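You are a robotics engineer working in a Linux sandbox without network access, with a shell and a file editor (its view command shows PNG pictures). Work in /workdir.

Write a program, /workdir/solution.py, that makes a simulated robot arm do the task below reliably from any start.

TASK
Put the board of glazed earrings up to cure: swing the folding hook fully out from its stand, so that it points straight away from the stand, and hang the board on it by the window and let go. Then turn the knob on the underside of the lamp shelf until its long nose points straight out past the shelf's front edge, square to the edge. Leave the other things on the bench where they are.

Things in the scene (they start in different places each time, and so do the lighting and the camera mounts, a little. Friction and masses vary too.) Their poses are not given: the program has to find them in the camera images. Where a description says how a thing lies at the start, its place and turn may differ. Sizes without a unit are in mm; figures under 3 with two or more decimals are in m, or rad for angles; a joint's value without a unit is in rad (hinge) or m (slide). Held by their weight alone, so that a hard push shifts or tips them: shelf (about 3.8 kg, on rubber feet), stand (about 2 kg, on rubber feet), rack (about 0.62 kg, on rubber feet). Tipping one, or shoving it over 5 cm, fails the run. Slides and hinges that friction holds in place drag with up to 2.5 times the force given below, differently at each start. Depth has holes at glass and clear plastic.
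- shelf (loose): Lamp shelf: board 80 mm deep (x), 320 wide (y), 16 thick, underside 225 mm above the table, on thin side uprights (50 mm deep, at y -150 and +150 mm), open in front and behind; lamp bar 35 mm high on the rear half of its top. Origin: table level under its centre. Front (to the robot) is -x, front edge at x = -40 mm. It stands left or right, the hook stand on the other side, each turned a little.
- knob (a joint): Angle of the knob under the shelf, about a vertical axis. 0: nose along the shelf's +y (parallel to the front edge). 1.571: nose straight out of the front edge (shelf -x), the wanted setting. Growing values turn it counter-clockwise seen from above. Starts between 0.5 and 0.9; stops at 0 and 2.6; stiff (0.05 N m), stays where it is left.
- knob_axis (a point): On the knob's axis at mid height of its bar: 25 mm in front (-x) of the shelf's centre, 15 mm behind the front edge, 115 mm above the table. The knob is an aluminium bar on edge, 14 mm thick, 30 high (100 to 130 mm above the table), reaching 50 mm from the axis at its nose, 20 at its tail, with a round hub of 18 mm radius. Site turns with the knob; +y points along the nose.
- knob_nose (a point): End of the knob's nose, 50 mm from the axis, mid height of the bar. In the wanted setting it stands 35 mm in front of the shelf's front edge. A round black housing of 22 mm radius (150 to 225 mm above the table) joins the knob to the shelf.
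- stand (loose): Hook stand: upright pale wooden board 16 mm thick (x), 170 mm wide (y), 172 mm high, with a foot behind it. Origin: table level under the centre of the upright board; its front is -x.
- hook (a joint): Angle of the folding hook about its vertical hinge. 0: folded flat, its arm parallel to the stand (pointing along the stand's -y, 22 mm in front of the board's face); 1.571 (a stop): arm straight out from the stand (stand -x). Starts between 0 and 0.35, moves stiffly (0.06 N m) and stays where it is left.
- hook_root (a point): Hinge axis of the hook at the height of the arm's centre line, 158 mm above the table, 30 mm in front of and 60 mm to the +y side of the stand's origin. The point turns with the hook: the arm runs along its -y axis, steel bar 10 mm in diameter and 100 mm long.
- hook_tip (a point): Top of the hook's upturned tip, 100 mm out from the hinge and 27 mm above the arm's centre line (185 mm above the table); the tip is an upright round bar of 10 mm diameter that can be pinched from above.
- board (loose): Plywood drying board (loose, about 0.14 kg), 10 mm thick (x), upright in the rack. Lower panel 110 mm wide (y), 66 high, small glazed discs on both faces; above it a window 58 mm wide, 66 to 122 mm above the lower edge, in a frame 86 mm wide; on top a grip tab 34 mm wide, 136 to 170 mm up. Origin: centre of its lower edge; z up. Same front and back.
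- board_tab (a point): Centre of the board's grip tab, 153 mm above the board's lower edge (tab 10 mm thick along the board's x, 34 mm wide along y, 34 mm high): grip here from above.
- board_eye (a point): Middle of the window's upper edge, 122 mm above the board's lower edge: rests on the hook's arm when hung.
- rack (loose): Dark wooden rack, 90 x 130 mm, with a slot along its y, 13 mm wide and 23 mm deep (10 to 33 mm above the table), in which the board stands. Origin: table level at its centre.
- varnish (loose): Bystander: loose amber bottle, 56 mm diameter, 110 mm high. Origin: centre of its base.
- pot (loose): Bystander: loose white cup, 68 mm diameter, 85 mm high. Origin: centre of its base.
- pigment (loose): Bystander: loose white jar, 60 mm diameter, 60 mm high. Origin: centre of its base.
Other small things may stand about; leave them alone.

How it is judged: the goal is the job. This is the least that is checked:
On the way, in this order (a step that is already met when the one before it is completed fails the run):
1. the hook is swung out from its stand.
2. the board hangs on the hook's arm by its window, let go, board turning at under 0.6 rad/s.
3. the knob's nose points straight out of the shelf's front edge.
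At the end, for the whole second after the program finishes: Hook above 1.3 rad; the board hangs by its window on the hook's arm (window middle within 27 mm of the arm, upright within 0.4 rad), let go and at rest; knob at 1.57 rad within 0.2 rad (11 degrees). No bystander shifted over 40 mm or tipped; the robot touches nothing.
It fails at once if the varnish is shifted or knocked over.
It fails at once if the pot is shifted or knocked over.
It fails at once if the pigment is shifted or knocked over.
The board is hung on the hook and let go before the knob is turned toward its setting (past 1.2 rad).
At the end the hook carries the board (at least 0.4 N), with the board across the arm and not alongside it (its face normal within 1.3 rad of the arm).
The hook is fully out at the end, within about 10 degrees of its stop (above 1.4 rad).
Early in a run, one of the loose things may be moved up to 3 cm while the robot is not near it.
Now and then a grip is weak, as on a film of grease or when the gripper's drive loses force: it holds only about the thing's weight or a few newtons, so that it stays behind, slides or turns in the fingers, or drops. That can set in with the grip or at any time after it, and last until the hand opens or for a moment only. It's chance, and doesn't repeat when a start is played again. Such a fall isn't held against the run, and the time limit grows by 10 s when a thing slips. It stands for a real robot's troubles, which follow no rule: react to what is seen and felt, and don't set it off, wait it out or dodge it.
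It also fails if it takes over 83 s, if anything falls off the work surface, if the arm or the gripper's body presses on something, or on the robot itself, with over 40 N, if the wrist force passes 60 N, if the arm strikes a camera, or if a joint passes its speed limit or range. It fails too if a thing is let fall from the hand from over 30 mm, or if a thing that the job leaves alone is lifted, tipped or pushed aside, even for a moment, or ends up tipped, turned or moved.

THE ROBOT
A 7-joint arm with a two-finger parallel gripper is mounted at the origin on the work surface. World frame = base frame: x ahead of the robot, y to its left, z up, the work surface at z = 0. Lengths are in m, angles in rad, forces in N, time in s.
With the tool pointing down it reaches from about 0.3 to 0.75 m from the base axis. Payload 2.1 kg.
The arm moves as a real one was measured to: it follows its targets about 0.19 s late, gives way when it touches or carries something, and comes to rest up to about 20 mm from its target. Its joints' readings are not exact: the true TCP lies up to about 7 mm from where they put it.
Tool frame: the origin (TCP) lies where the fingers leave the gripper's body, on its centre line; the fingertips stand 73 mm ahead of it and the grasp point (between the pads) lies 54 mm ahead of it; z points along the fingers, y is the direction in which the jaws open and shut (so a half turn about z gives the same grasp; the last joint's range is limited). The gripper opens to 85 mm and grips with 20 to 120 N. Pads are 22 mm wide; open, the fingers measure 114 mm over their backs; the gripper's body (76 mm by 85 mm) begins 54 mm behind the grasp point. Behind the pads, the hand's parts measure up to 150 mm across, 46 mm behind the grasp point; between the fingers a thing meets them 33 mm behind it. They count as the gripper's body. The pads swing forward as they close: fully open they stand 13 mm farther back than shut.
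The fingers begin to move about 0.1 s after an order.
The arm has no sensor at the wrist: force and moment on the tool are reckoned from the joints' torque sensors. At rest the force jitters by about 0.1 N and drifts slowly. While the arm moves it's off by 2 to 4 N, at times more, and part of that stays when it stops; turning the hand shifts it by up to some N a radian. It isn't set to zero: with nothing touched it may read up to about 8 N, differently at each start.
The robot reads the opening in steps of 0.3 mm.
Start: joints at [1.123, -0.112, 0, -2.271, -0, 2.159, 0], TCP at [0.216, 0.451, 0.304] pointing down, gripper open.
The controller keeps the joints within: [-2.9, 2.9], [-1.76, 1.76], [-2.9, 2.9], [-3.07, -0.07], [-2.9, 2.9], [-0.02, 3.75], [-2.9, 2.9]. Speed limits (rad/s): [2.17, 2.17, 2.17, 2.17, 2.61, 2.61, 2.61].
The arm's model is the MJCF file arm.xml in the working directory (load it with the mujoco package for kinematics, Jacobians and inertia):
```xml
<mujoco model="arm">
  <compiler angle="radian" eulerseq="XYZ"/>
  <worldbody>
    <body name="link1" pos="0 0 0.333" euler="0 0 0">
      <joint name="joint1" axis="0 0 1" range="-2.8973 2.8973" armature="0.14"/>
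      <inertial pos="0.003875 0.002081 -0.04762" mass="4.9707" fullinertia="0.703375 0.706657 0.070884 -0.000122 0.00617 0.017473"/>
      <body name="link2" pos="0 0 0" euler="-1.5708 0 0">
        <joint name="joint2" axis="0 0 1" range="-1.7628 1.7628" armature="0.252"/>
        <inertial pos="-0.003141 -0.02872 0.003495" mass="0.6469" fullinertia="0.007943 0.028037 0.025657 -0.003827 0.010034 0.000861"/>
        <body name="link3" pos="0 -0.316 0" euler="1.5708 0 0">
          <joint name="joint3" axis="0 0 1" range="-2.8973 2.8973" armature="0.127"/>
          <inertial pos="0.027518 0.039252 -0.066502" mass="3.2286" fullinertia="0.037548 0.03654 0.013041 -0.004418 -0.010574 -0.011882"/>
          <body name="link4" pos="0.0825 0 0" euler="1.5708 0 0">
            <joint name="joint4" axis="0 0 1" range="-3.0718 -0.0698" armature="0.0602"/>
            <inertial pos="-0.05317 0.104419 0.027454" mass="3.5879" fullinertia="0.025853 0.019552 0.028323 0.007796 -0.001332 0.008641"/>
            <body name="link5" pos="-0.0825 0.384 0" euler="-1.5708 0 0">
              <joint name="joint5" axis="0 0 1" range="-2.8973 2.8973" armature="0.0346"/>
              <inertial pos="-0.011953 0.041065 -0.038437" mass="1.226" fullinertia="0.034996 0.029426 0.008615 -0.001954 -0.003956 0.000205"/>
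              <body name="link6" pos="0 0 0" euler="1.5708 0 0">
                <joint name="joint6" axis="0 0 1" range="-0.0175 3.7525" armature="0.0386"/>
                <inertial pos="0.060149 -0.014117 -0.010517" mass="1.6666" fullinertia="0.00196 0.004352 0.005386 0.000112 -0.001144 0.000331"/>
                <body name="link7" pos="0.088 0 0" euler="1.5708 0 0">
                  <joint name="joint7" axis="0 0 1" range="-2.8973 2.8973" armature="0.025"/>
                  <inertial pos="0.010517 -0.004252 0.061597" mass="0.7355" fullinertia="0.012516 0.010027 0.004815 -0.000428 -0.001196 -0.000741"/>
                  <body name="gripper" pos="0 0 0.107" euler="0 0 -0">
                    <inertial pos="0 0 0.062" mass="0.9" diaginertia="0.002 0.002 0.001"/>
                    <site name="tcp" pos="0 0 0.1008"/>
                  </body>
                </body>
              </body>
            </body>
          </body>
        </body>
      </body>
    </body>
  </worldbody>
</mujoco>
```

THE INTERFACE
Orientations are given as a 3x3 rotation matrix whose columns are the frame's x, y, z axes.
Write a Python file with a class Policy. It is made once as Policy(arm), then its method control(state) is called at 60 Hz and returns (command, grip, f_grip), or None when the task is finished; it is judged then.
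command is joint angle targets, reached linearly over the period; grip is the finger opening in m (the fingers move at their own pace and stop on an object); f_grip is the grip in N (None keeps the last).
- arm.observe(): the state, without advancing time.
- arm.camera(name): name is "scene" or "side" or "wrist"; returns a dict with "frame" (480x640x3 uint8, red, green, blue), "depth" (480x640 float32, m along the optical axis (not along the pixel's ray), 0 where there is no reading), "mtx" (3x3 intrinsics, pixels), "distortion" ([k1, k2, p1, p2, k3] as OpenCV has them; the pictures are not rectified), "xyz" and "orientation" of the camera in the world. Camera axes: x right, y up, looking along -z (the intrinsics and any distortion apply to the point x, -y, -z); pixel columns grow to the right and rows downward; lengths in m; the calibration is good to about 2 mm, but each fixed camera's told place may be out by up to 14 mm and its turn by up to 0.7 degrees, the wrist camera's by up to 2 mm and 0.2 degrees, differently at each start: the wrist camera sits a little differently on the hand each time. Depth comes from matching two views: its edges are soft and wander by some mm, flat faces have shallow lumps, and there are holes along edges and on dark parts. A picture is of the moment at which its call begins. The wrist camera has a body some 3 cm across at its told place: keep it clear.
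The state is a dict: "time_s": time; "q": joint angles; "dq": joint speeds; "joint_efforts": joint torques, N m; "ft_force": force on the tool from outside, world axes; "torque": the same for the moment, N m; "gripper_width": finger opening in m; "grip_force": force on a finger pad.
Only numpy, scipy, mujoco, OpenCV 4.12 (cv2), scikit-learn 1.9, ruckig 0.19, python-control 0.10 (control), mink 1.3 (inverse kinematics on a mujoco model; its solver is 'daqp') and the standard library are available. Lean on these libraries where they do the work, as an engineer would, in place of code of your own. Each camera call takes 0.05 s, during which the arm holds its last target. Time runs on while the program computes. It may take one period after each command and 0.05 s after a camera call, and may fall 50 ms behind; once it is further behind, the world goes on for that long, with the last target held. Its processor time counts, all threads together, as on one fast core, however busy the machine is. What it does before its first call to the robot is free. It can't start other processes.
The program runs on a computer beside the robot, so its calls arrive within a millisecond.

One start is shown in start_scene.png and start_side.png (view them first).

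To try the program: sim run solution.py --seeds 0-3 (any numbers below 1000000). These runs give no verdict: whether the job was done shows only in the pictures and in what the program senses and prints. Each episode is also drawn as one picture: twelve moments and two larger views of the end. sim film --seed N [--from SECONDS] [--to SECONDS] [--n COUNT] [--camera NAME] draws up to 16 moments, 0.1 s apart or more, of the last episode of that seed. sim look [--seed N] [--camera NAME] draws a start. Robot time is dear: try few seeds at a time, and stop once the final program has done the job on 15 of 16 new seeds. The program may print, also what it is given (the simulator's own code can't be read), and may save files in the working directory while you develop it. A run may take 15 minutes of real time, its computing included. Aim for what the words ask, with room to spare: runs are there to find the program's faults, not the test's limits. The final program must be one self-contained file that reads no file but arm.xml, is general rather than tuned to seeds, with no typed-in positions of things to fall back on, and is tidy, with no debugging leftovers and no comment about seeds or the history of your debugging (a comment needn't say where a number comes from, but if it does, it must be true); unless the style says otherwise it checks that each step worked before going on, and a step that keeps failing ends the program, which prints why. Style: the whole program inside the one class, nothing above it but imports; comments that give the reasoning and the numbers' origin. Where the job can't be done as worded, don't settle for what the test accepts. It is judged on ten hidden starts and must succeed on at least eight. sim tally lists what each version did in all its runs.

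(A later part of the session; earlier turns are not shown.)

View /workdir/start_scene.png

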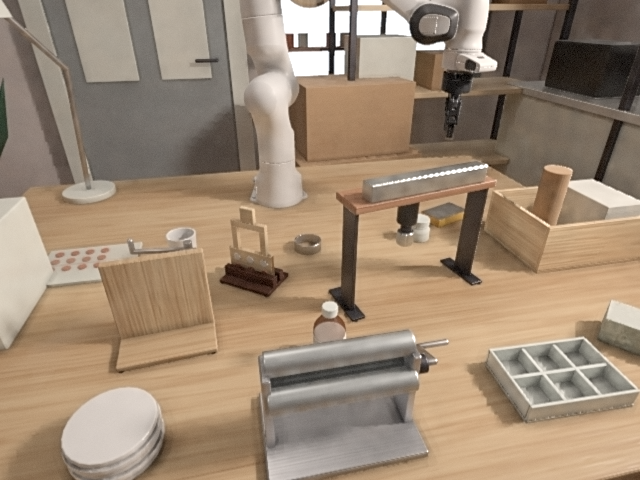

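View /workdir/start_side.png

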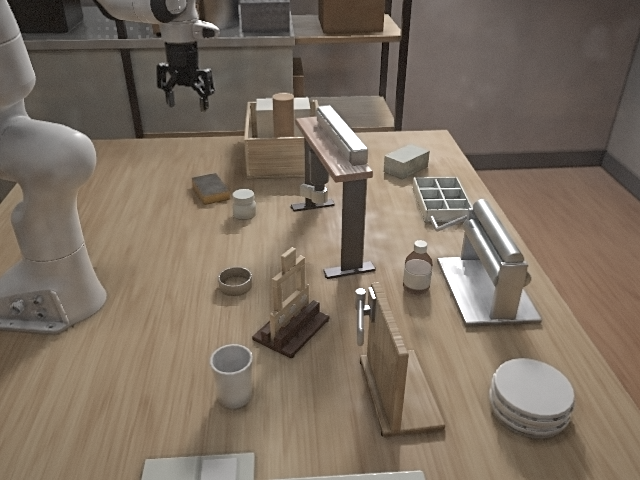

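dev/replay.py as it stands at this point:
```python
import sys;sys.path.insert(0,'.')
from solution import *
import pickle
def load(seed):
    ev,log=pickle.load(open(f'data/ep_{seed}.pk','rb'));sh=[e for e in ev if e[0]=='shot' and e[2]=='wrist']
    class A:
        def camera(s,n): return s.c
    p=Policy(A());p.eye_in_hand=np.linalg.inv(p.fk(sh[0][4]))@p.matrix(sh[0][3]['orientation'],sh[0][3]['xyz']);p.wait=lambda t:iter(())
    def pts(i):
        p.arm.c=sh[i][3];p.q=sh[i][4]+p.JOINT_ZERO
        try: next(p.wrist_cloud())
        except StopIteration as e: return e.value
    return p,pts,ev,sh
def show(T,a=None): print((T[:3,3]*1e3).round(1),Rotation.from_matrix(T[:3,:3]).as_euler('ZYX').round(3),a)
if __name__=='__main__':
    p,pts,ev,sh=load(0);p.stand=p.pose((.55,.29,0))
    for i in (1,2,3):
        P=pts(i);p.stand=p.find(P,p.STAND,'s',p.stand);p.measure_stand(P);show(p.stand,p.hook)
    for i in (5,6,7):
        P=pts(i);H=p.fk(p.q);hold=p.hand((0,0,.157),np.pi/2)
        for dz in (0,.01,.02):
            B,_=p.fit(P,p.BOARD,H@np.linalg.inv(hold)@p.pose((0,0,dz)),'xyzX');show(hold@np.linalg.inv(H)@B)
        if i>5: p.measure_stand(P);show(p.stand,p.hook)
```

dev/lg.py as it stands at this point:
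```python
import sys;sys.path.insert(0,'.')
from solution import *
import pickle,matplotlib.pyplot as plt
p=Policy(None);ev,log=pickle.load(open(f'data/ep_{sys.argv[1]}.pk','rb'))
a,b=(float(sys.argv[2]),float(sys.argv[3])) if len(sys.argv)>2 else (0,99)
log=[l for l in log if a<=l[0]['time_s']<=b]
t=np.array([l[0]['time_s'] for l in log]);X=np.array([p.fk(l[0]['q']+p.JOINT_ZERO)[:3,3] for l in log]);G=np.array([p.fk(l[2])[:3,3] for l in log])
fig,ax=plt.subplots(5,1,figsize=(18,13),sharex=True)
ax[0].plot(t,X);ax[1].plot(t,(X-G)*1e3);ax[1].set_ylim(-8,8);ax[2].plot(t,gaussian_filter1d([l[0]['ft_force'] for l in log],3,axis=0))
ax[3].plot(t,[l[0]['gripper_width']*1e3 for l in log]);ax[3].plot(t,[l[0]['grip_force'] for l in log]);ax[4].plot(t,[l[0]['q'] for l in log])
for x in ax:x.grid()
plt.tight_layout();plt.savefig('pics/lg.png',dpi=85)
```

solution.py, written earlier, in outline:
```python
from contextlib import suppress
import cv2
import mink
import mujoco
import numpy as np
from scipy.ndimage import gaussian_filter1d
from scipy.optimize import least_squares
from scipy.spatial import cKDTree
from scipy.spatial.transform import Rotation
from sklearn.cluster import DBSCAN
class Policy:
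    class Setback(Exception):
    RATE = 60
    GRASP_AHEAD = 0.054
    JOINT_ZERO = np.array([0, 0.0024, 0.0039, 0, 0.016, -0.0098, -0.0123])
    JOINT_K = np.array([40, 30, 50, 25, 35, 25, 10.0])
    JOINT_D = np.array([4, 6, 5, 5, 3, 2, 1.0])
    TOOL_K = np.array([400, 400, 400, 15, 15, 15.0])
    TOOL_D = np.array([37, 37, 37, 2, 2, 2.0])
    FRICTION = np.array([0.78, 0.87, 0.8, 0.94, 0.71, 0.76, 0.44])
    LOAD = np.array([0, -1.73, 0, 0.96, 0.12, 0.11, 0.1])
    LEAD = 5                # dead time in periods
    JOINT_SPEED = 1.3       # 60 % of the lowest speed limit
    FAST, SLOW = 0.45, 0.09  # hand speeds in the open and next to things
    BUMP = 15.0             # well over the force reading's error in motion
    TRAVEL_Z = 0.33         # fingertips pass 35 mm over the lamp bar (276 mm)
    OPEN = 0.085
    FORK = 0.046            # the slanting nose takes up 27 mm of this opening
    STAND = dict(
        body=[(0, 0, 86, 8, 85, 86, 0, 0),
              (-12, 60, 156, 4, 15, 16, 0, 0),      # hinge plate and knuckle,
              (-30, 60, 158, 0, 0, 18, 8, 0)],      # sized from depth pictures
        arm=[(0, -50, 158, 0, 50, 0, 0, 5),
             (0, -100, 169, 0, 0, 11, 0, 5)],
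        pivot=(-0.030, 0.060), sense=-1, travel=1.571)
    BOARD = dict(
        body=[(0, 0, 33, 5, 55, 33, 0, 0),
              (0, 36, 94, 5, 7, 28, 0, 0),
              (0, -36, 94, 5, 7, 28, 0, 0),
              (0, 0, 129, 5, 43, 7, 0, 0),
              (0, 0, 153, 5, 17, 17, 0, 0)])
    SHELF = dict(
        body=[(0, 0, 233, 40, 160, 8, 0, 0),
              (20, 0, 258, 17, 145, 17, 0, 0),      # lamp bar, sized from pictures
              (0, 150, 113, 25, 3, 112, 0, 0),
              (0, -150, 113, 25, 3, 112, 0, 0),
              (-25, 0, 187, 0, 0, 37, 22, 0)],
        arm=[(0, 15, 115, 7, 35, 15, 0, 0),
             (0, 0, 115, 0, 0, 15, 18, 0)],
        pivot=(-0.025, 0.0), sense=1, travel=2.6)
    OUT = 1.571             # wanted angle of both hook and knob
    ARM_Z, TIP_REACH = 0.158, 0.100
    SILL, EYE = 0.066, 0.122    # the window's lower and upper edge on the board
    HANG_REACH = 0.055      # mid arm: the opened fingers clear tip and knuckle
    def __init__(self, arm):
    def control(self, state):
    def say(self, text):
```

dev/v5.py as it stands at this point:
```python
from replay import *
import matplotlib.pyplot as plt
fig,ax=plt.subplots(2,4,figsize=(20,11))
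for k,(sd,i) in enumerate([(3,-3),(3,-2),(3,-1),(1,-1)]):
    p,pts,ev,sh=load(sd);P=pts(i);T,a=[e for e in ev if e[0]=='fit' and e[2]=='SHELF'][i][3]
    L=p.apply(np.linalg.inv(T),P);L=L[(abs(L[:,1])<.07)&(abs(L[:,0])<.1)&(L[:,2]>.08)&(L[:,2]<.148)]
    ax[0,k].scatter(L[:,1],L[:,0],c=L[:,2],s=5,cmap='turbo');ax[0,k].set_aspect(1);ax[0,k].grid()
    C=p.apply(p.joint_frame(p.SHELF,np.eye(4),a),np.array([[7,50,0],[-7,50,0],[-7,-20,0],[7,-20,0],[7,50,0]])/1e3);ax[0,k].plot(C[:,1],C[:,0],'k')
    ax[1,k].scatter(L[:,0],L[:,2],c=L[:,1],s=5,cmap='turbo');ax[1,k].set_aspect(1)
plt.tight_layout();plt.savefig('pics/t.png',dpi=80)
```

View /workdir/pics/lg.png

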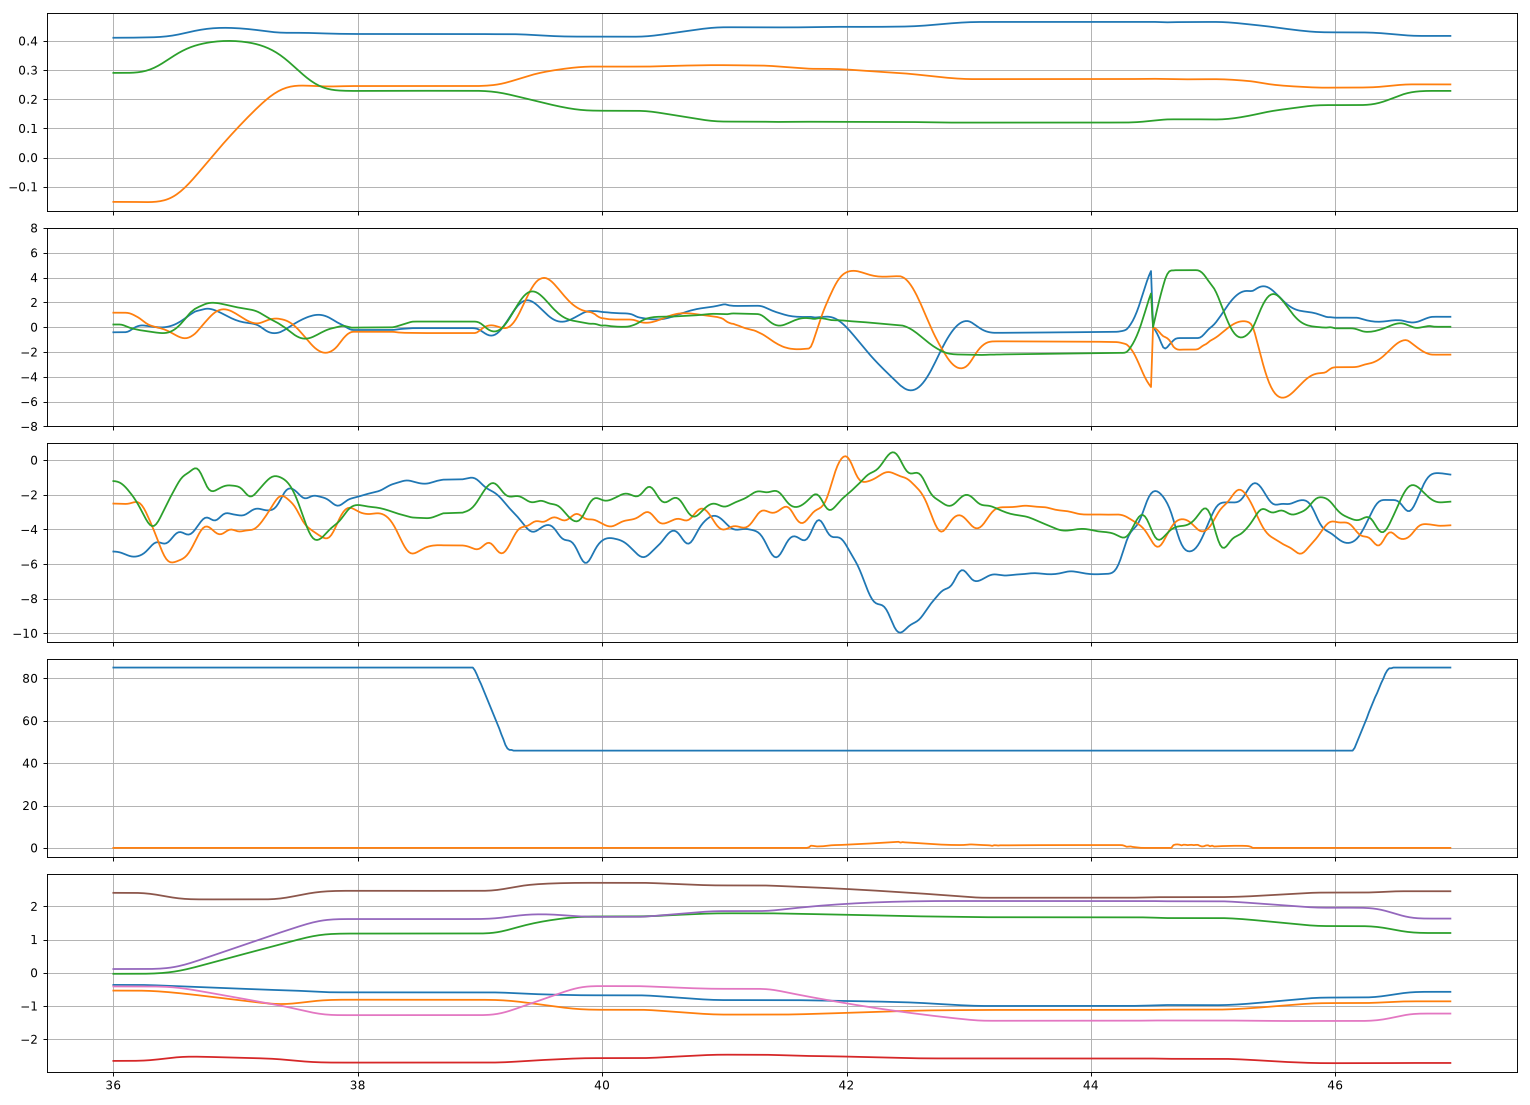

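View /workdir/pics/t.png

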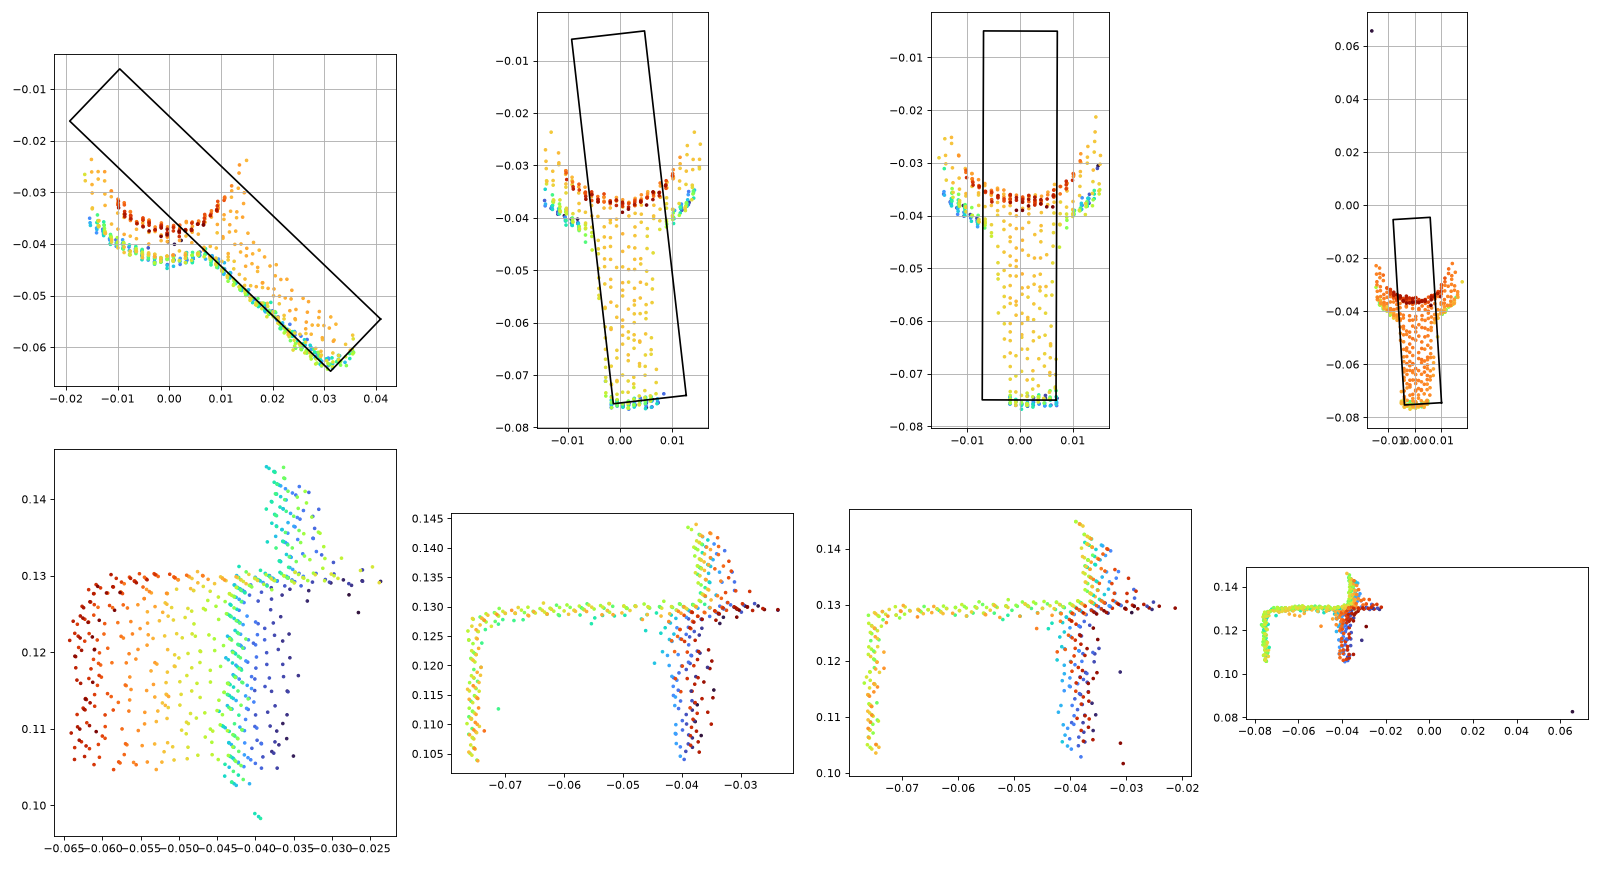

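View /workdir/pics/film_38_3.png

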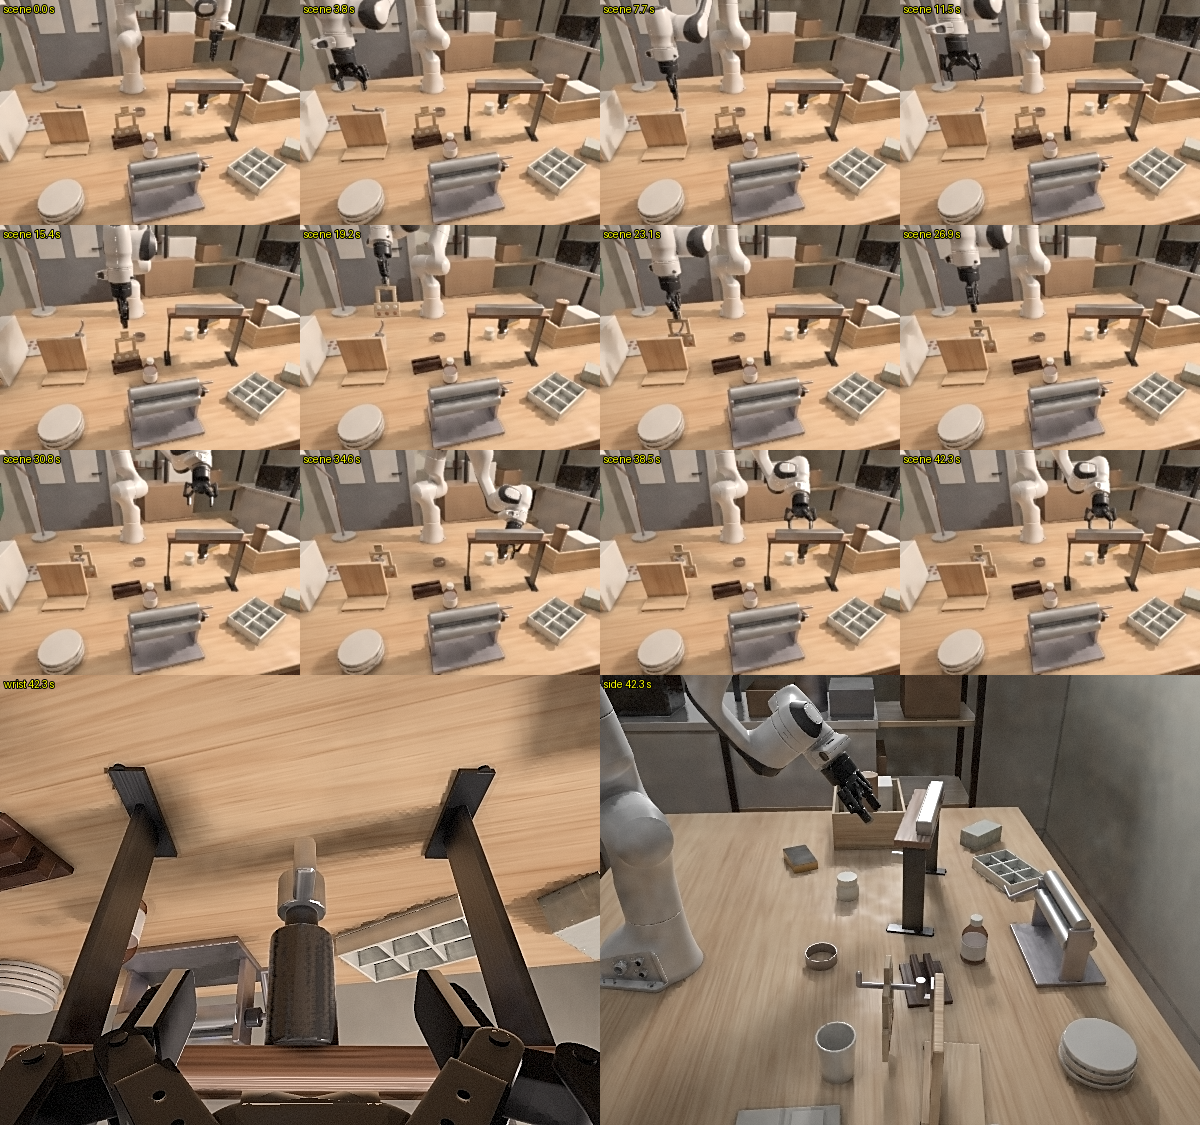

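```bash
cd /workdir; cat > dev/ident2.py <<'E'
import sys;sys.path.insert(0,'.')
from solution import *
import pickle,glob
from scipy.signal import savgol_filter
import matplotlib.pyplot as plt
np.set_printoptions(precision=3,suppress=True,linewidth=150)
p=Policy(None);m,d=p.model,p.data
TAU=[];DQ=[];GG=[];QQ=[]
for f in glob.glob('data/ep_*.pk'):
    ev,log=pickle.load(open(f,'rb'))
    t=np.array([l[0]['time_s'] for l in log]);q=np.array([l[0]['q'] for l in log]);c=np.array([l[1] for l in log]);dq=np.array([l[0]['dq'] for l in log])
    ddq=np.gradient(savgol_filter(dq,7,2,axis=0),t,axis=0)
    cd=np.stack([np.interp(t-.066,t+1/60,c[:,j]) for j in range(7)],1)
    for i in range(len(t)):
        if log[i][0]['grip_force']>0.05: continue
        d.qpos[:]=q[i];d.qvel[:]=dq[i];mujoco.mj_forward(m,d);bias=d.qfrc_bias.copy();d.qvel[:]=0;mujoco.mj_forward(m,d)
        J=np.zeros((6,7));mujoco.mj_jac(m,d,J[:3],J[3:],d.xpos[8],8);r=np.zeros(7);mujoco.mj_mulM(m,d,r,ddq[i]);e=cd[i]-q[i]
        TAU.append(e*p.JOINT_K-dq[i]*p.JOINT_D+J.T@(p.TOOL_K*(J@e)-p.TOOL_D*(J@dq[i]))-r);DQ.append(dq[i]);GG.append(d.qfrc_bias.copy());QQ.append(q[i])
TAU,DQ,GG,QQ=map(np.array,(TAU,DQ,GG,QQ))
fig,ax=plt.subplots(7,2,figsize=(16,18))
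for j in range(7):
    k=(abs(DQ[:,j])>.025)&(abs(DQ).max(1)<.7);s=np.sign(DQ[k,j]);g=GG[k,j]
    A=np.c_[s,np.ones(k.sum()),g,s*abs(g),DQ[k,j]]
    x=least_squares(lambda x:np.r_[A@x-TAU[k,j],.01*x],np.zeros(5),loss='cauchy',f_scale=.1).x
    print(j,k.sum(),x,np.median(abs(A@x-TAU[k,j])).round(3),np.median(abs(s*p.FRICTION[j]+p.LOAD[j]-TAU[k,j])).round(3))
    ax[j,0].scatter(g,TAU[k,j],c=s,s=3);ax[j,1].scatter(QQ[k,j],TAU[k,j],c=s,s=3)
plt.tight_layout();plt.savefig('pics/t.png',dpi=70)
E
python dev/ident2.py
cat > dev/cal2.py <<'E'
from replay import *
import glob
np.set_printoptions(precision=4,suppress=True,linewidth=150)
V=[];fs=sorted(glob.glob('data/ep_*'))[:10]
for k,f in enumerate(fs):
    p,pts,ev,sh=load(f[8:-3])
    for i in range(len(sh)):
        Q=pts(i);Q=Q[(abs(Q[:,2])<.012)&(Q[:,0]>.05)&(Q[:,0]<.8)&(abs(Q[:,1])<.6)][::10]
        A=np.c_[Q[:,:2],np.ones(len(Q))];w=np.ones(len(Q),bool)
        for _ in range(5):
            x=np.linalg.lstsq(A[w],Q[w,2],rcond=None)[0];r=A@x-Q[:,2];w=abs(r)<2.5*np.std(r[w])
        Q=Q[w];Q[:,2]=A[w]@x;Q=Q[::30]
        V.append((k,sh[i][4],p.apply(np.linalg.inv(p.fk(p.q)),Q)))
C=p.eye_in_hand[:3,3]
def res(x):
    o=[]
    for k,q,L in V:
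        y=x[7+7*k:14+7*k]
        o.append(p.apply(p.fk(q+x[:7]),Rotation.from_rotvec(y[:3]).apply(L-C)*(1+y[6])+C+y[3:6])[:,2]/np.sqrt(len(L))/.0003)
    return np.concatenate(o+[x[:7]/.02,(x[7:].reshape(-1,7)/([.002]*3+[.001]*3+[.003])).ravel()])
x0=np.r_[p.JOINT_ZERO,np.zeros(7*len(fs))]
s=least_squares(res,x0);print(s.x[:7]);print(s.x[7:].reshape(-1,7),len(V),s.cost,np.sum(res(x0)**2)/2);print(np.sqrt(np.diag(np.linalg.inv(s.jac.T@s.jac)))[:7])
E
python dev/cal2.py
```

View /workdir/pics/t.png

```text
0 1156 [ 0.742 -0.01   0.     0.     0.273] 0.099 0.107
1 2205 [ 0.512 -1.067  0.03   0.018  0.715] 0.075 0.243
2 984 [0.641 0.074 0.048 0.01  0.029] 0.09 0.309
3 2043 [ 0.725 -0.397  0.059  0.009 -0.02 ] 0.058 0.094
4 1117 [0.704 0.107 0.078 0.015 0.016] 0.022 0.037
5 2069 [ 0.771  0.01   0.051 -0.005  0.023] 0.043 0.044
6 1543 [ 0.44   0.098 -1.259 -0.074 -0.124] 0.022 0.021
[ 0.      0.0045  0.0043  0.0009  0.0168 -0.0092 -0.019 ]
[[ 0.0023 -0.0009  0.0016 -0.0007 -0.     -0.0003 -0.0017]
 [ 0.0012 -0.0005 -0.0004 -0.0003 -0.     -0.0006  0.0007]
 [-0.0018 -0.0002 -0.0015 -0.0009 -0.     -0.0007  0.0003]
 [ 0.003   0.0014  0.0003  0.0011  0.0006  0.0005 -0.0045]] 58 83.32565800712355 229.30793622731346
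[0.02   0.0007 0.0007 0.0009 0.0006 0.0006 0.0015]
```

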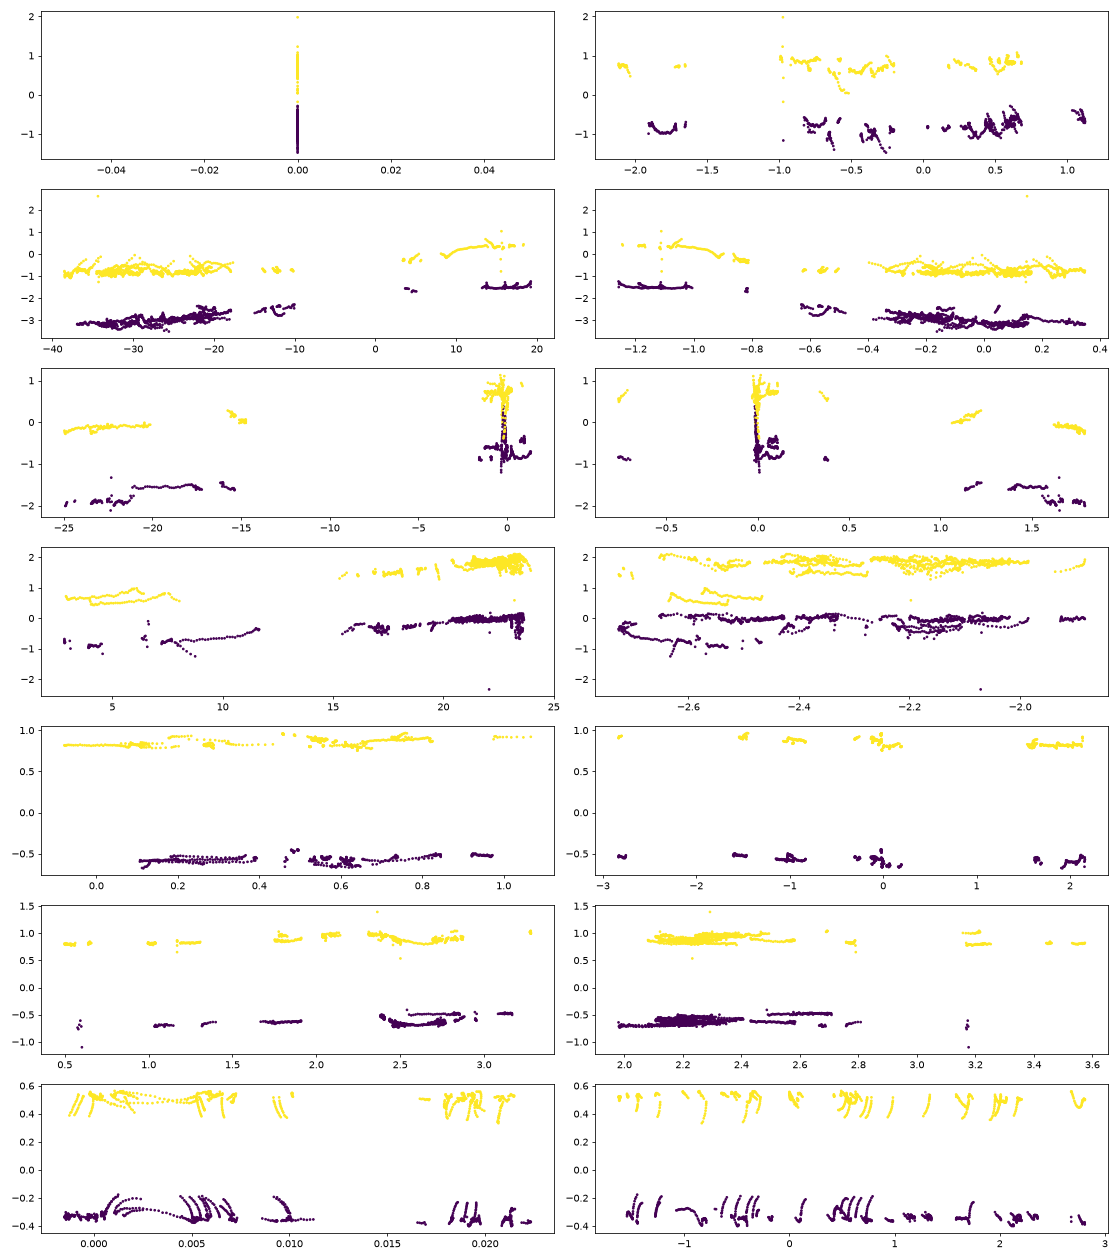

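```bash
cd /workdir; python dev/lg.py 1 14.5 19.5
```

View /workdir/pics/lg.png

```bash
cd /workdir; sed -n 1,400p solution.py
```

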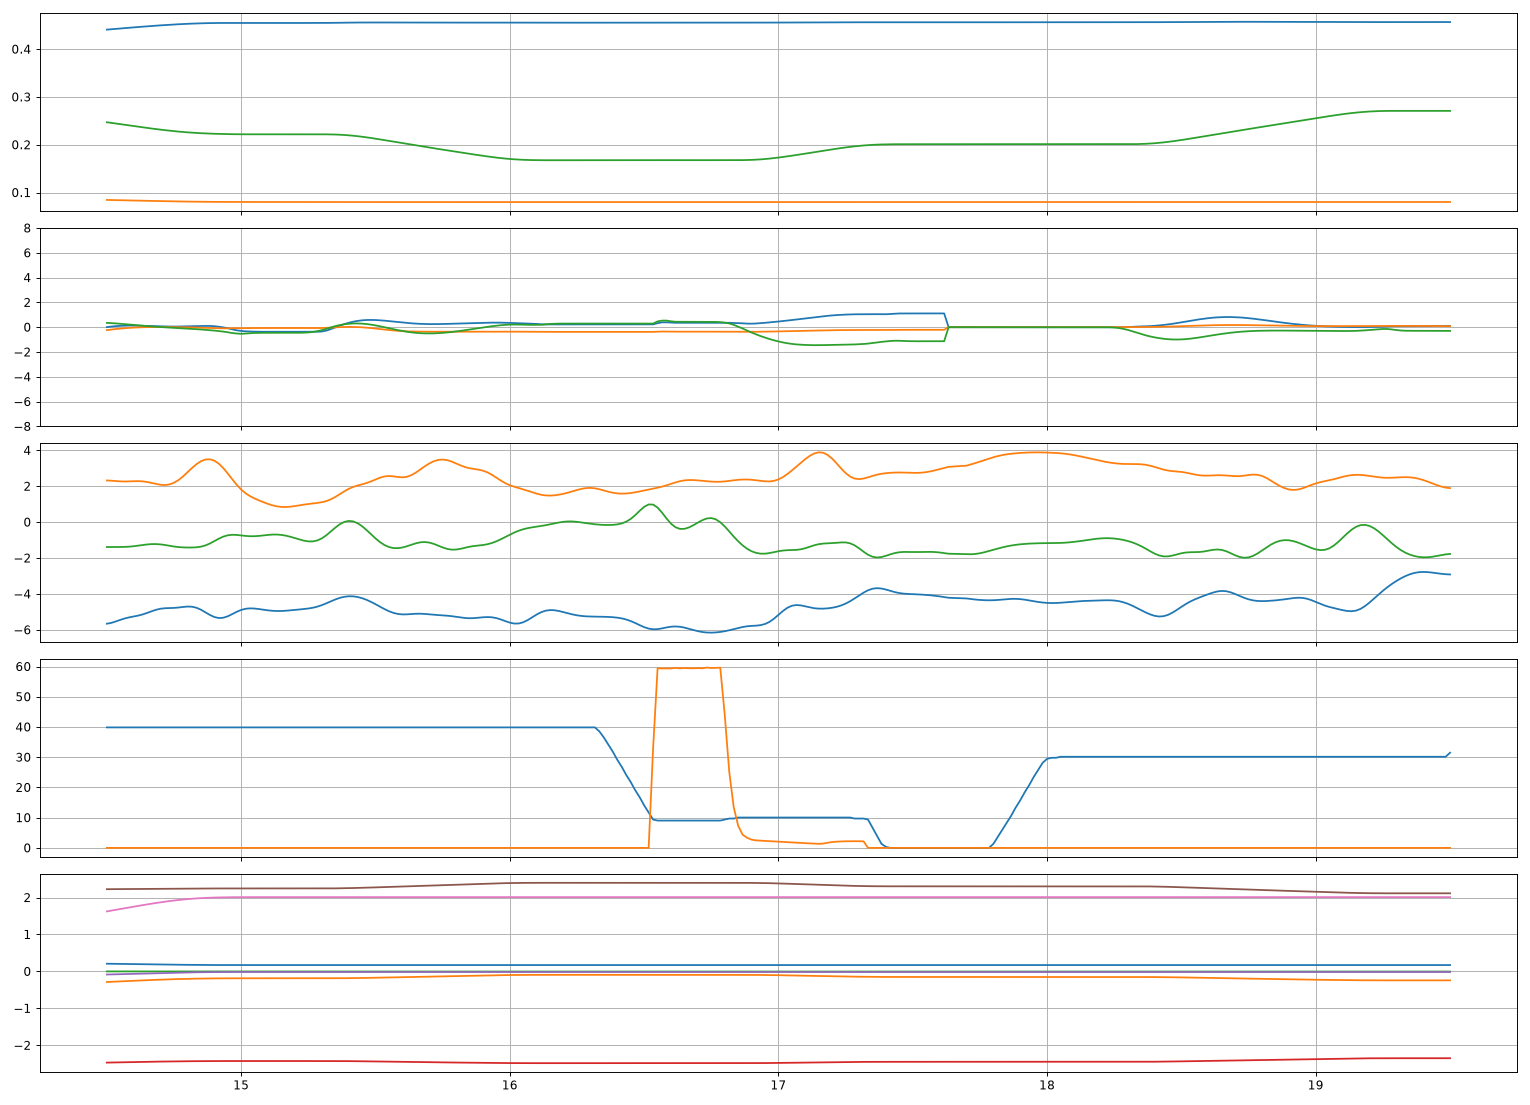

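```text
from contextlib import suppress

import cv2
import mink
import mujoco
import numpy as np
from scipy.ndimage import gaussian_filter1d
from scipy.optimize import least_squares
from scipy.spatial import cKDTree
from scipy.spatial.transform import Rotation
from sklearn.cluster import DBSCAN


class Policy:
    """Swings the hook out, hangs the board on it and turns the knob.

    The job is one generator that yields once per control period. The fixed
    cameras say roughly where things are. Each step measures its object with
    the wrist camera just before touching it, and again afterwards to check.

    Poses are 4x4 matrices. The "hand" frame is the tool frame moved to the
    grasp point. Units are m, rad, N and s unless marked.
    """

    class Setback(Exception):
        """One attempt at a step went wrong; the step may be tried again."""

    # ---- The arm -----------------------------------------------------------
    RATE = 60
    GRASP_AHEAD = 0.054
    # Zero errors of the joint readings, fitted so that the table lies flat
    # at z = 0 in wrist pictures taken from many poses.
    JOINT_ZERO = np.array([0, 0.0024, 0.0039, 0, 0.016, -0.0098, -0.0123])
    # Joint plus Cartesian spring and damper, with dry friction, a steady load
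    # and a dead time: a model that matches recorded free motions of the arm.
    JOINT_K = np.array([40, 30, 50, 25, 35, 25, 10.0])
    JOINT_D = np.array([4, 6, 5, 5, 3, 2, 1.0])
    TOOL_K = np.array([400, 400, 400, 15, 15, 15.0])
    TOOL_D = np.array([37, 37, 37, 2, 2, 2.0])
    FRICTION = np.array([0.78, 0.87, 0.8, 0.94, 0.71, 0.76, 0.44])
    LOAD = np.array([0, -1.73, 0, 0.96, 0.12, 0.11, 0.1])
    LEAD = 5                # dead time in periods
    JOINT_SPEED = 1.3       # 60 % of the lowest speed limit
    FAST, SLOW = 0.45, 0.09  # hand speeds in the open and next to things
    BUMP = 15.0             # well over the force reading's error in motion
    TRAVEL_Z = 0.33         # fingertips pass 35 mm over the lamp bar (276 mm)
    OPEN = 0.085
    FORK = 0.046            # the slanting nose takes up 27 mm of this opening

    # ---- The things, from the task's drawings ------------------------------
    # A part is a box in mm: centre, half sizes, then a radius added around its
    # upright edges and a radius added all round. "arm" parts turn about
    # "pivot". "face" is a rectangle (half width, lowest and highest z) of the
    # x = 0 plane that the thing fills, used to test a fit.
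    STAND = dict(
        body=[(0, 0, 86, 8, 85, 86, 0, 0),
              (-12, 60, 156, 4, 15, 16, 0, 0),      # hinge plate and knuckle,
              (-30, 60, 158, 0, 0, 18, 8, 0)],      # sized from depth pictures
        arm=[(0, -50, 158, 0, 50, 0, 0, 5),
             (0, -100, 169, 0, 0, 11, 0, 5)],
        pivot=(-0.030, 0.060), sense=-1, travel=1.571)
    BOARD = dict(
        body=[(0, 0, 33, 5, 55, 33, 0, 0),
              (0, 36, 94, 5, 7, 28, 0, 0),
              (0, -36, 94, 5, 7, 28, 0, 0),
              (0, 0, 129, 5, 43, 7, 0, 0),
              (0, 0, 153, 5, 17, 17, 0, 0)])
    SHELF = dict(
        body=[(0, 0, 233, 40, 160, 8, 0, 0),
              (20, 0, 258, 17, 145, 17, 0, 0),      # lamp bar, sized from pictures
              (0, 150, 113, 25, 3, 112, 0, 0),
              (0, -150, 113, 25, 3, 112, 0, 0),
              (-25, 0, 187, 0, 0, 37, 22, 0)],
        arm=[(0, 15, 115, 7, 35, 15, 0, 0),
             (0, 0, 115, 0, 0, 15, 18, 0)],
        pivot=(-0.025, 0.0), sense=1, travel=2.6)
    OUT = 1.571             # wanted angle of both hook and knob
    ARM_Z, TIP_REACH = 0.158, 0.100
    SILL, EYE = 0.066, 0.122    # the window's lower and upper edge on the board
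    HANG_REACH = 0.055      # mid arm: the opened fingers clear tip and knuckle

    def __init__(self, arm):
        self.arm = arm
        self.model = mujoco.MjModel.from_xml_path("arm.xml")
        self.data = mujoco.MjData(self.model)
        self.config = mink.Configuration(self.model)
        self.reach_task = mink.FrameTask("tcp", "site", 1.0, 0.3)
        # The spare freedom keeps joint 3 near zero, and so the elbow up.
        self.posture_task = mink.PostureTask(self.model, [0, 0, 0.01, 0, 0, 0, 0])
        self.posture_task.set_target(np.zeros(7))
        self.limits = [mink.ConfigurationLimit(self.model, min_distance_from_limits=0.08)]
        self.at_shelf = False
        self.rays = {}
        self.eye = None             # where the latest wrist picture was taken from
        self.soft = False
        self.trim = np.zeros(7)
        self.grip, self.force = self.OPEN, 20.0
        self.job = self.run()

    def control(self, state):
        self.state = state
        self.q = state["q"] + self.JOINT_ZERO
        try:
            next(self.job)
        except StopIteration:
            return None
        return self.command, self.grip, self.force

    def say(self, text):
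        print(f"{self.state['time_s']:5.1f} s  {text}")

    # ======================================================================
    # The job
    # ======================================================================
    def run(self):
        self.goal = self.q.copy()
        self.command = self.state["q"].copy()
        steps = [("find the things", self.survey), ("swing the hook out", self.swing_hook),
                 ("hang the board", self.hang_board), ("turn the knob", self.turn_knob)]
        for name, step in steps:
            for _ in range(4):
                try:
                    yield from step()
                    break
                except self.Setback as why:
                    self.say(f"{name}: {why}")
                    yield from self.back_off()
            else:
                self.say(f"giving up: could not {name}")
                return
        self.say("done")

    def back_off(self):
        """Let go and withdraw along the fingers, the way the hand came in."""
        self.goal = self.q.copy()
        yield from self.fingers(max(self.state["gripper_width"], 0.03))
        hand = self.fk(self.goal)
        if hand[2, 3] < 0.25:
            with suppress(self.Setback):
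                yield from self.move([hand @ self.pose((0, 0, -0.07))], self.SLOW, limit=np.inf)

    def survey(self):
        """Rough poses from the fixed cameras: the tallest thing first."""
        told = self.arm.camera("wrist")
        self.eye_in_hand = (np.linalg.inv(self.fk(self.state["q"]))
                            @ self.matrix(told["orientation"], told["xyz"]))
        points = np.vstack([self.fixed_cloud("scene"), self.fixed_cloud("side")])
        reach = np.hypot(points[:, 0], points[:, 1])
        from_hand = np.linalg.norm(points[:, :2] - self.fk(self.q)[:2, 3], axis=1)
        points = points[(points[:, 0] > 0.25) & (reach < 0.82) & (from_hand > 0.1) & (points[:, 2] > 0.04)]
        self.shelf = self.find(points, self.SHELF, "shelf")
        points = points[self.distance(self.SHELF, self.shelf, points, self.OUT) > 0.03]
        self.stand = self.find(points, self.STAND, "stand")
        points = points[self.distance(self.STAND, self.stand, points, 0.0) > 0.03]
        self.board = self.find(points, self.BOARD, "board")
        self.hook = 0.0
        yield

    # ---- Hook --------------------------------------------------------------
    def swing_hook(self):
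        yield from self.inspect_stand()
        if self.hook < self.OUT - 0.08:
            # Near the stand there is no room for a finger behind the tip, so the
            # jaws close along the arm; further out they close across it.
            spin = 0.0 if self.hook < 0.7 else np.pi / 2

            def pinch(angle):
                # The fingertips, 19 mm past the grasp point, stay 6 mm over the arm.
                return (self.joint_frame(self.STAND, self.stand, angle)
                        @ self.hand((0, -self.TIP_REACH, 0.188), spin))

            # The stand may be moved meanwhile: look again from above the tip, and
            # once more with the fingers around it.
            yield from self.move([self.raised(pinch(self.hook), 0.045)], 0.3)
            self.grip = 0.036
            self.measure_stand((yield from self.wrist_cloud()))
            aim = pinch(self.hook)
            yield from self.move([self.raised(aim, 0.04), aim], self.SLOW)
            self.measure_stand((yield from self.wrist_cloud()))
            if np.linalg.norm((pinch(self.hook) - aim)[:3, 3]) > 0.005:
                raise self.Setback("the stand has moved")
            width = yield from self.fingers(0.0, 20)
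            if not 0.006 < width < 0.014:
                raise self.Setback("missed the hook's tip")
            # The hinge's drag holds the yielding arm about 3 mm back.
            arc = np.linspace(self.hook, self.OUT + 0.03, 24)[1:]
            yield from self.move([pinch(a) for a in arc], 0.07, soft=True)
            yield from self.fingers(0.032)
            yield from self.move([self.raised(pinch(self.OUT), 0.05)], 0.15)
            yield from self.inspect_stand()
        if self.hook < self.OUT - 0.08:
            raise self.Setback(f"the hook stands at {self.hook:.2f} rad")
        self.say(f"hook out at {self.hook:.2f} rad")

    def inspect_stand(self):
        self.grip = self.OPEN
        yield from self.travel(self.view(self.stand, (-0.05, 0.02, 0.15), 0.15, 0.27))
        self.surroundings = points = yield from self.wrist_cloud()
        self.stand = self.find(points, self.STAND, "stand", self.stand)
        self.measure_stand(points)

    def measure_stand(self, points):
        self.stand, self.hook = self.fit_jointed(points, self.STAND, self.stand, "hook")

    # ---- Board -------------------------------------------------------------
    def hang_board(self):
        yield from self.pick_from_rack()
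        yield from self.thread()
        yield from self.check_hanging()

    def pick_from_rack(self):
        self.grip = self.OPEN
        yield from self.travel(self.view(self.board, (0, 0, 0.12), 0.2, 0.32))
        points = yield from self.wrist_cloud()
        points = points[self.distance(self.STAND, self.stand, points, self.hook) > 0.012]
        self.board = self.find(points, self.BOARD, "board", self.board)
        self.board, _ = self.fit(points[points[:, 2] > 0.04], self.BOARD, self.board, "xyzYZ")

        # The jaws close on the tab's faces, so the camera lies to one side. On the
        # shelf's side it leaves joint 7 more range at the hook, if there is room.
        side = np.sign(self.stand[1, 3] - self.shelf[1, 3])
        for spin in (side * np.pi / 2, -side * np.pi / 2):
            hold = self.hand((0, 0, 0.157), spin)
            camera = (self.board @ hold @ self.eye_in_hand)[None, :3, 3]
            if self.distance(self.SHELF, self.shelf, camera, 0.0)[0] > 0.07:
                break
        grasp = self.board @ hold
        self.grip = 0.04
        yield from self.travel(self.raised(grasp, 0.055))
        yield from self.move([grasp], self.SLOW)
        width = yield from self.fingers(0.0, 60)
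        if not 0.006 < width < 0.014:
            raise self.Setback("missed the board's tab")
        self.held = np.linalg.inv(hold)
        yield from self.move([self.raised(grasp, 0.035)], self.SLOW, soft=True)
        yield from self.measure_hold()

    def measure_hold(self):
        """See how the board sits in the jaws; it can only slide in their plane."""
        points = yield from self.wrist_cloud(steep=40)
        hand = self.fk(self.q)
        if self.state["gripper_width"] < 0.005:
            raise self.Setback("the board slipped out")
        # The camera sees the board edge-on: keep a strip down the middle of that edge.
        local = self.apply(np.linalg.inv(hand), points)
        strip = points[(abs(local[:, 1]) < 0.0025) & (local[:, 2] < 0.16)]
        fits = [self.fit(strip, self.BOARD, hand @ self.pose((0, 0, slid)) @ self.held, "yzX")[0]
                for slid in (0.0, 0.012, 0.024)]
        hits = [np.sum(self.distance(self.BOARD, f, strip, eye=self.eye) < 0.0015) for f in fits]
        self.held = np.linalg.inv(hand) @ fits[np.argmax(hits)]
        return points

    def on_hook(self, reach, height, lean=0.0):
        """Hand pose that puts the window's sill this far out along the hook and
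        this high, the board's top leaning away from the stand."""
        hook = self.joint_frame(self.STAND, self.stand, self.hook) @ self.pose(yaw=np.pi / 2)
        board = hook @ self.pose((-reach, 0, height), pitch=-lean) @ self.pose((0, 0, -self.SILL))
        return board @ np.linalg.inv(self.held)

    def threading(self, lean):
        """Sill positions (reach, height, lean): above the entry, the entry, on the arm.

        The sill passes 11 mm under the arm, which leaves the window's top 13 mm
        over the tip. A leaning board slides in along its own plane and is then
        righted about its lower edge, which so stays high until it is well inside.
        """
        height = 0.142
        entry = self.TIP_REACH + (0.028 - 0.012 * lean) / np.cos(lean) - 0.016 * np.tan(lean)
        way = [(entry + 0.085 * np.sin(lean), height + 0.085 * np.cos(lean), lean), (entry, height, lean)]
        leans = np.linspace(lean, 0, 6) if lean else [0.0]
        return way + [(self.HANG_REACH + self.SILL * np.sin(a), height, a) for a in leans]

    def choose_lean(self):
        """Upright, unless something under the hook reaches the board's path."""
        points = self.surroundings
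        points = points[(points[:, 2] > 0.03) & (points[:, 2] < 0.13)]
        points = points[self.distance(self.STAND, self.stand, points, self.hook) > 0.02]
        points = points[self.distance(self.BOARD, self.board, points) > 0.02]
        points = points[np.linalg.norm(points[:, :2] - self.on_hook(0.1, 0)[:2, 3], axis=1) < 0.15]
        room = {}
        for lean in (0.0, 0.3, 0.5, 0.7):
            way = np.array(self.threading(lean))
            try:
                self.plan([self.on_hook(*w) for w in way], self.goal, self.FAST, 0.04)
            except self.Setback:
                continue
            way = np.vstack([np.linspace(a, b, 5) for a, b in zip(way, way[1:])])
            gaps = np.min([self.distance(self.BOARD, self.on_hook(*w) @ self.held, points)
                           for w in way], axis=0)
            # The fifth nearest point, so that a stray one does not decide.
            room[lean] = np.sort(np.r_[gaps, np.ones(5)])[4]
            if room[lean] > 0.012:
                break
        if not room:
            raise self.Setback("the hook is out of reach")
        lean = max(room, key=room.get)
        self.say(f"threading at a lean of {lean} rad, {min(room[lean], 0.1) * 1000:.0f} mm to spare")
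        return lean

    def thread(self):
        way = self.threading(self.choose_lean())
        above = self.on_hook(*way[0])
        # Carried at this height, the lower edge passes over the hook's tip.
        height = 0.2 + above[2, 3] - (above @ self.held)[2, 3]
        yield from self.travel(above, height, 0.35)
        points = yield from self.measure_hold()
        self.refit_hook(points)
        yield from self.move([self.on_hook(*way[1])], 0.14)
        points = yield from self.measure_hold()
        self.refit_hook(points)
        yield from self.move([self.on_hook(*w) for w in way[1:]], 0.07)
        yield from self.measure_hold()
        # Set down with the window's top 1 mm over the arm, so as not to press on it.
        rest = self.on_hook(self.HANG_REACH, self.ARM_Z + 0.006 - (self.EYE - self.SILL))
        yield from self.move([rest], 0.05)
        yield from self.settle()
        self.board = self.fk(self.q) @ self.held
        yield from self.ease_open(0.032)
        yield from self.move([rest @ self.pose((0, 0, -0.06))], 0.12)

    def refit_hook(self, points):
        points = points[self.distance(self.BOARD, self.fk(self.q) @ self.held, points) > 0.01]
        self.measure_stand(points)

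    def check_hanging(self):
        self.grip = self.OPEN
        yield from self.travel(self.view(self.stand, (-0.07, 0.04, 0.14), 0.3, 0.3))
        points = yield from self.wrist_cloud()
        self.board, _ = self.fit(points[points[:, 2] > 0.03], self.BOARD, self.board, "xyzXYZ")
        hook = self.joint_frame(self.STAND, self.stand, self.hook)
        x, y, z = (np.linalg.inv(hook) @ self.board @ (0, 0, self.EYE, 1))[:3]
        if (self.coverage(points, self.BOARD, self.board) < 0.5 or abs(x) > 0.025
                or not 0 < -y < self.TIP_REACH or abs(z - self.ARM_Z - 0.005) > 0.012):
            raise self.Setback("the board is not on the hook")
        self.say(f"board hangs {-y * 1000:.0f} mm out, {x * 1000:+.0f} mm off centre")

    # ---- Knob --------------------------------------------------------------
    def turn_knob(self):
        if not self.at_shelf:
            yield from self.reconfigure([self.knob_view()] + self.knob_sweep(0.5)[::5] + [self.knob_view()])
            self.at_shelf = True
        knob = yield from self.inspect_shelf()
        if abs(knob - self.OUT) > 0.09:
            sweep = self.knob_sweep(knob)
            back = self.pose((0, 0, -0.05))
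            self.grip, self.force = self.FORK, 60.0
            yield from self.move([sweep[0] @ back], 0.25)
            yield from self.move(sweep[:1], self.SLOW)
            yield from self.move(sweep[1:], 0.03, lag=0.012)
            yield from self.settle()
            # Step 8 mm off the nose before drawing back, so as not to drag it.
            clear = sweep[-1] @ self.pose((0, -0.008 * np.sign(self.OUT - knob), 0))
            yield from self.move([clear, clear @ self.pose((0, 0, -0.01))], 0.05)
            knob = yield from self.inspect_shelf()
        if abs(knob - self.OUT) > 0.09:
            raise self.Setback(f"the knob stands at {knob:.2f} rad")
        self.say(f"knob at {knob:.2f} rad")

    def knob_sweep(self, knob):
        """Hand poses that push the nose from this angle to its setting.

        The hand cannot line up with a nose that lies close along the shelf, so it
        forks the nose at a slant, pushes it with one pad and squares up on the way.
        Nothing is clamped, so aiming errors put no strain on the shelf.
        """
        way = np.sign(self.OUT - knob)
        first = (knob - 0.25 * way, np.clip(knob, self.OUT - 0.5, self.OUT + 0.5))
        sweep = []
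        for angle, heading in np.linspace(first, (self.OUT, self.OUT), 16):
            # The pad bears on the nose's corner, 50 mm out and 7 mm aside.
            slant = angle - heading
            aside = 0.05 * np.sin(slant) + way * (self.FORK / 2 - 0.007 * np.cos(slant))
            # Tilted 40 degrees, the hand's body stays clear of the shelf's edge;
            # 45 mm out, the pads take the nose and miss the hub.
            sweep.append(self.joint_frame(self.SHELF, self.shelf, heading)
                         @ self.hand((-aside, 0.045, 0.122), -np.pi / 2, 0.7))
        return sweep

    def knob_view(self):
        return self.view(self.shelf, (-0.035, 0, 0.125), 0.65, 0.27)

    def inspect_shelf(self):
        self.grip = self.OPEN
        yield from self.move([self.knob_view()], 0.25)
        points = yield from self.wrist_cloud()
        points = points[points[:, 2] > 0.04]
        rough, _ = self.fit(points, self.SHELF, self.shelf, "xyZ", 1.0, (0.03, 0.01))
        self.shelf, knob = self.fit_jointed(points, self.SHELF, rough, "knob")
        return knob

    # ======================================================================
    # Vision
    # ======================================================================
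    def cloud(self, name, steep=10):
        """A camera's depth as points in its own frame, and its told pose."""
        shot = self.arm.camera(name)
        if name not in self.rays:
            pixels = np.mgrid[0:480:2, 0:640:2][::-1].reshape(2, -1).T.astype(float)
            xy = cv2.undistortPoints(pixels[:, None].copy(), np.array(shot["mtx"]),
                                     np.array(shot["distortion"], float))[:, 0]
```

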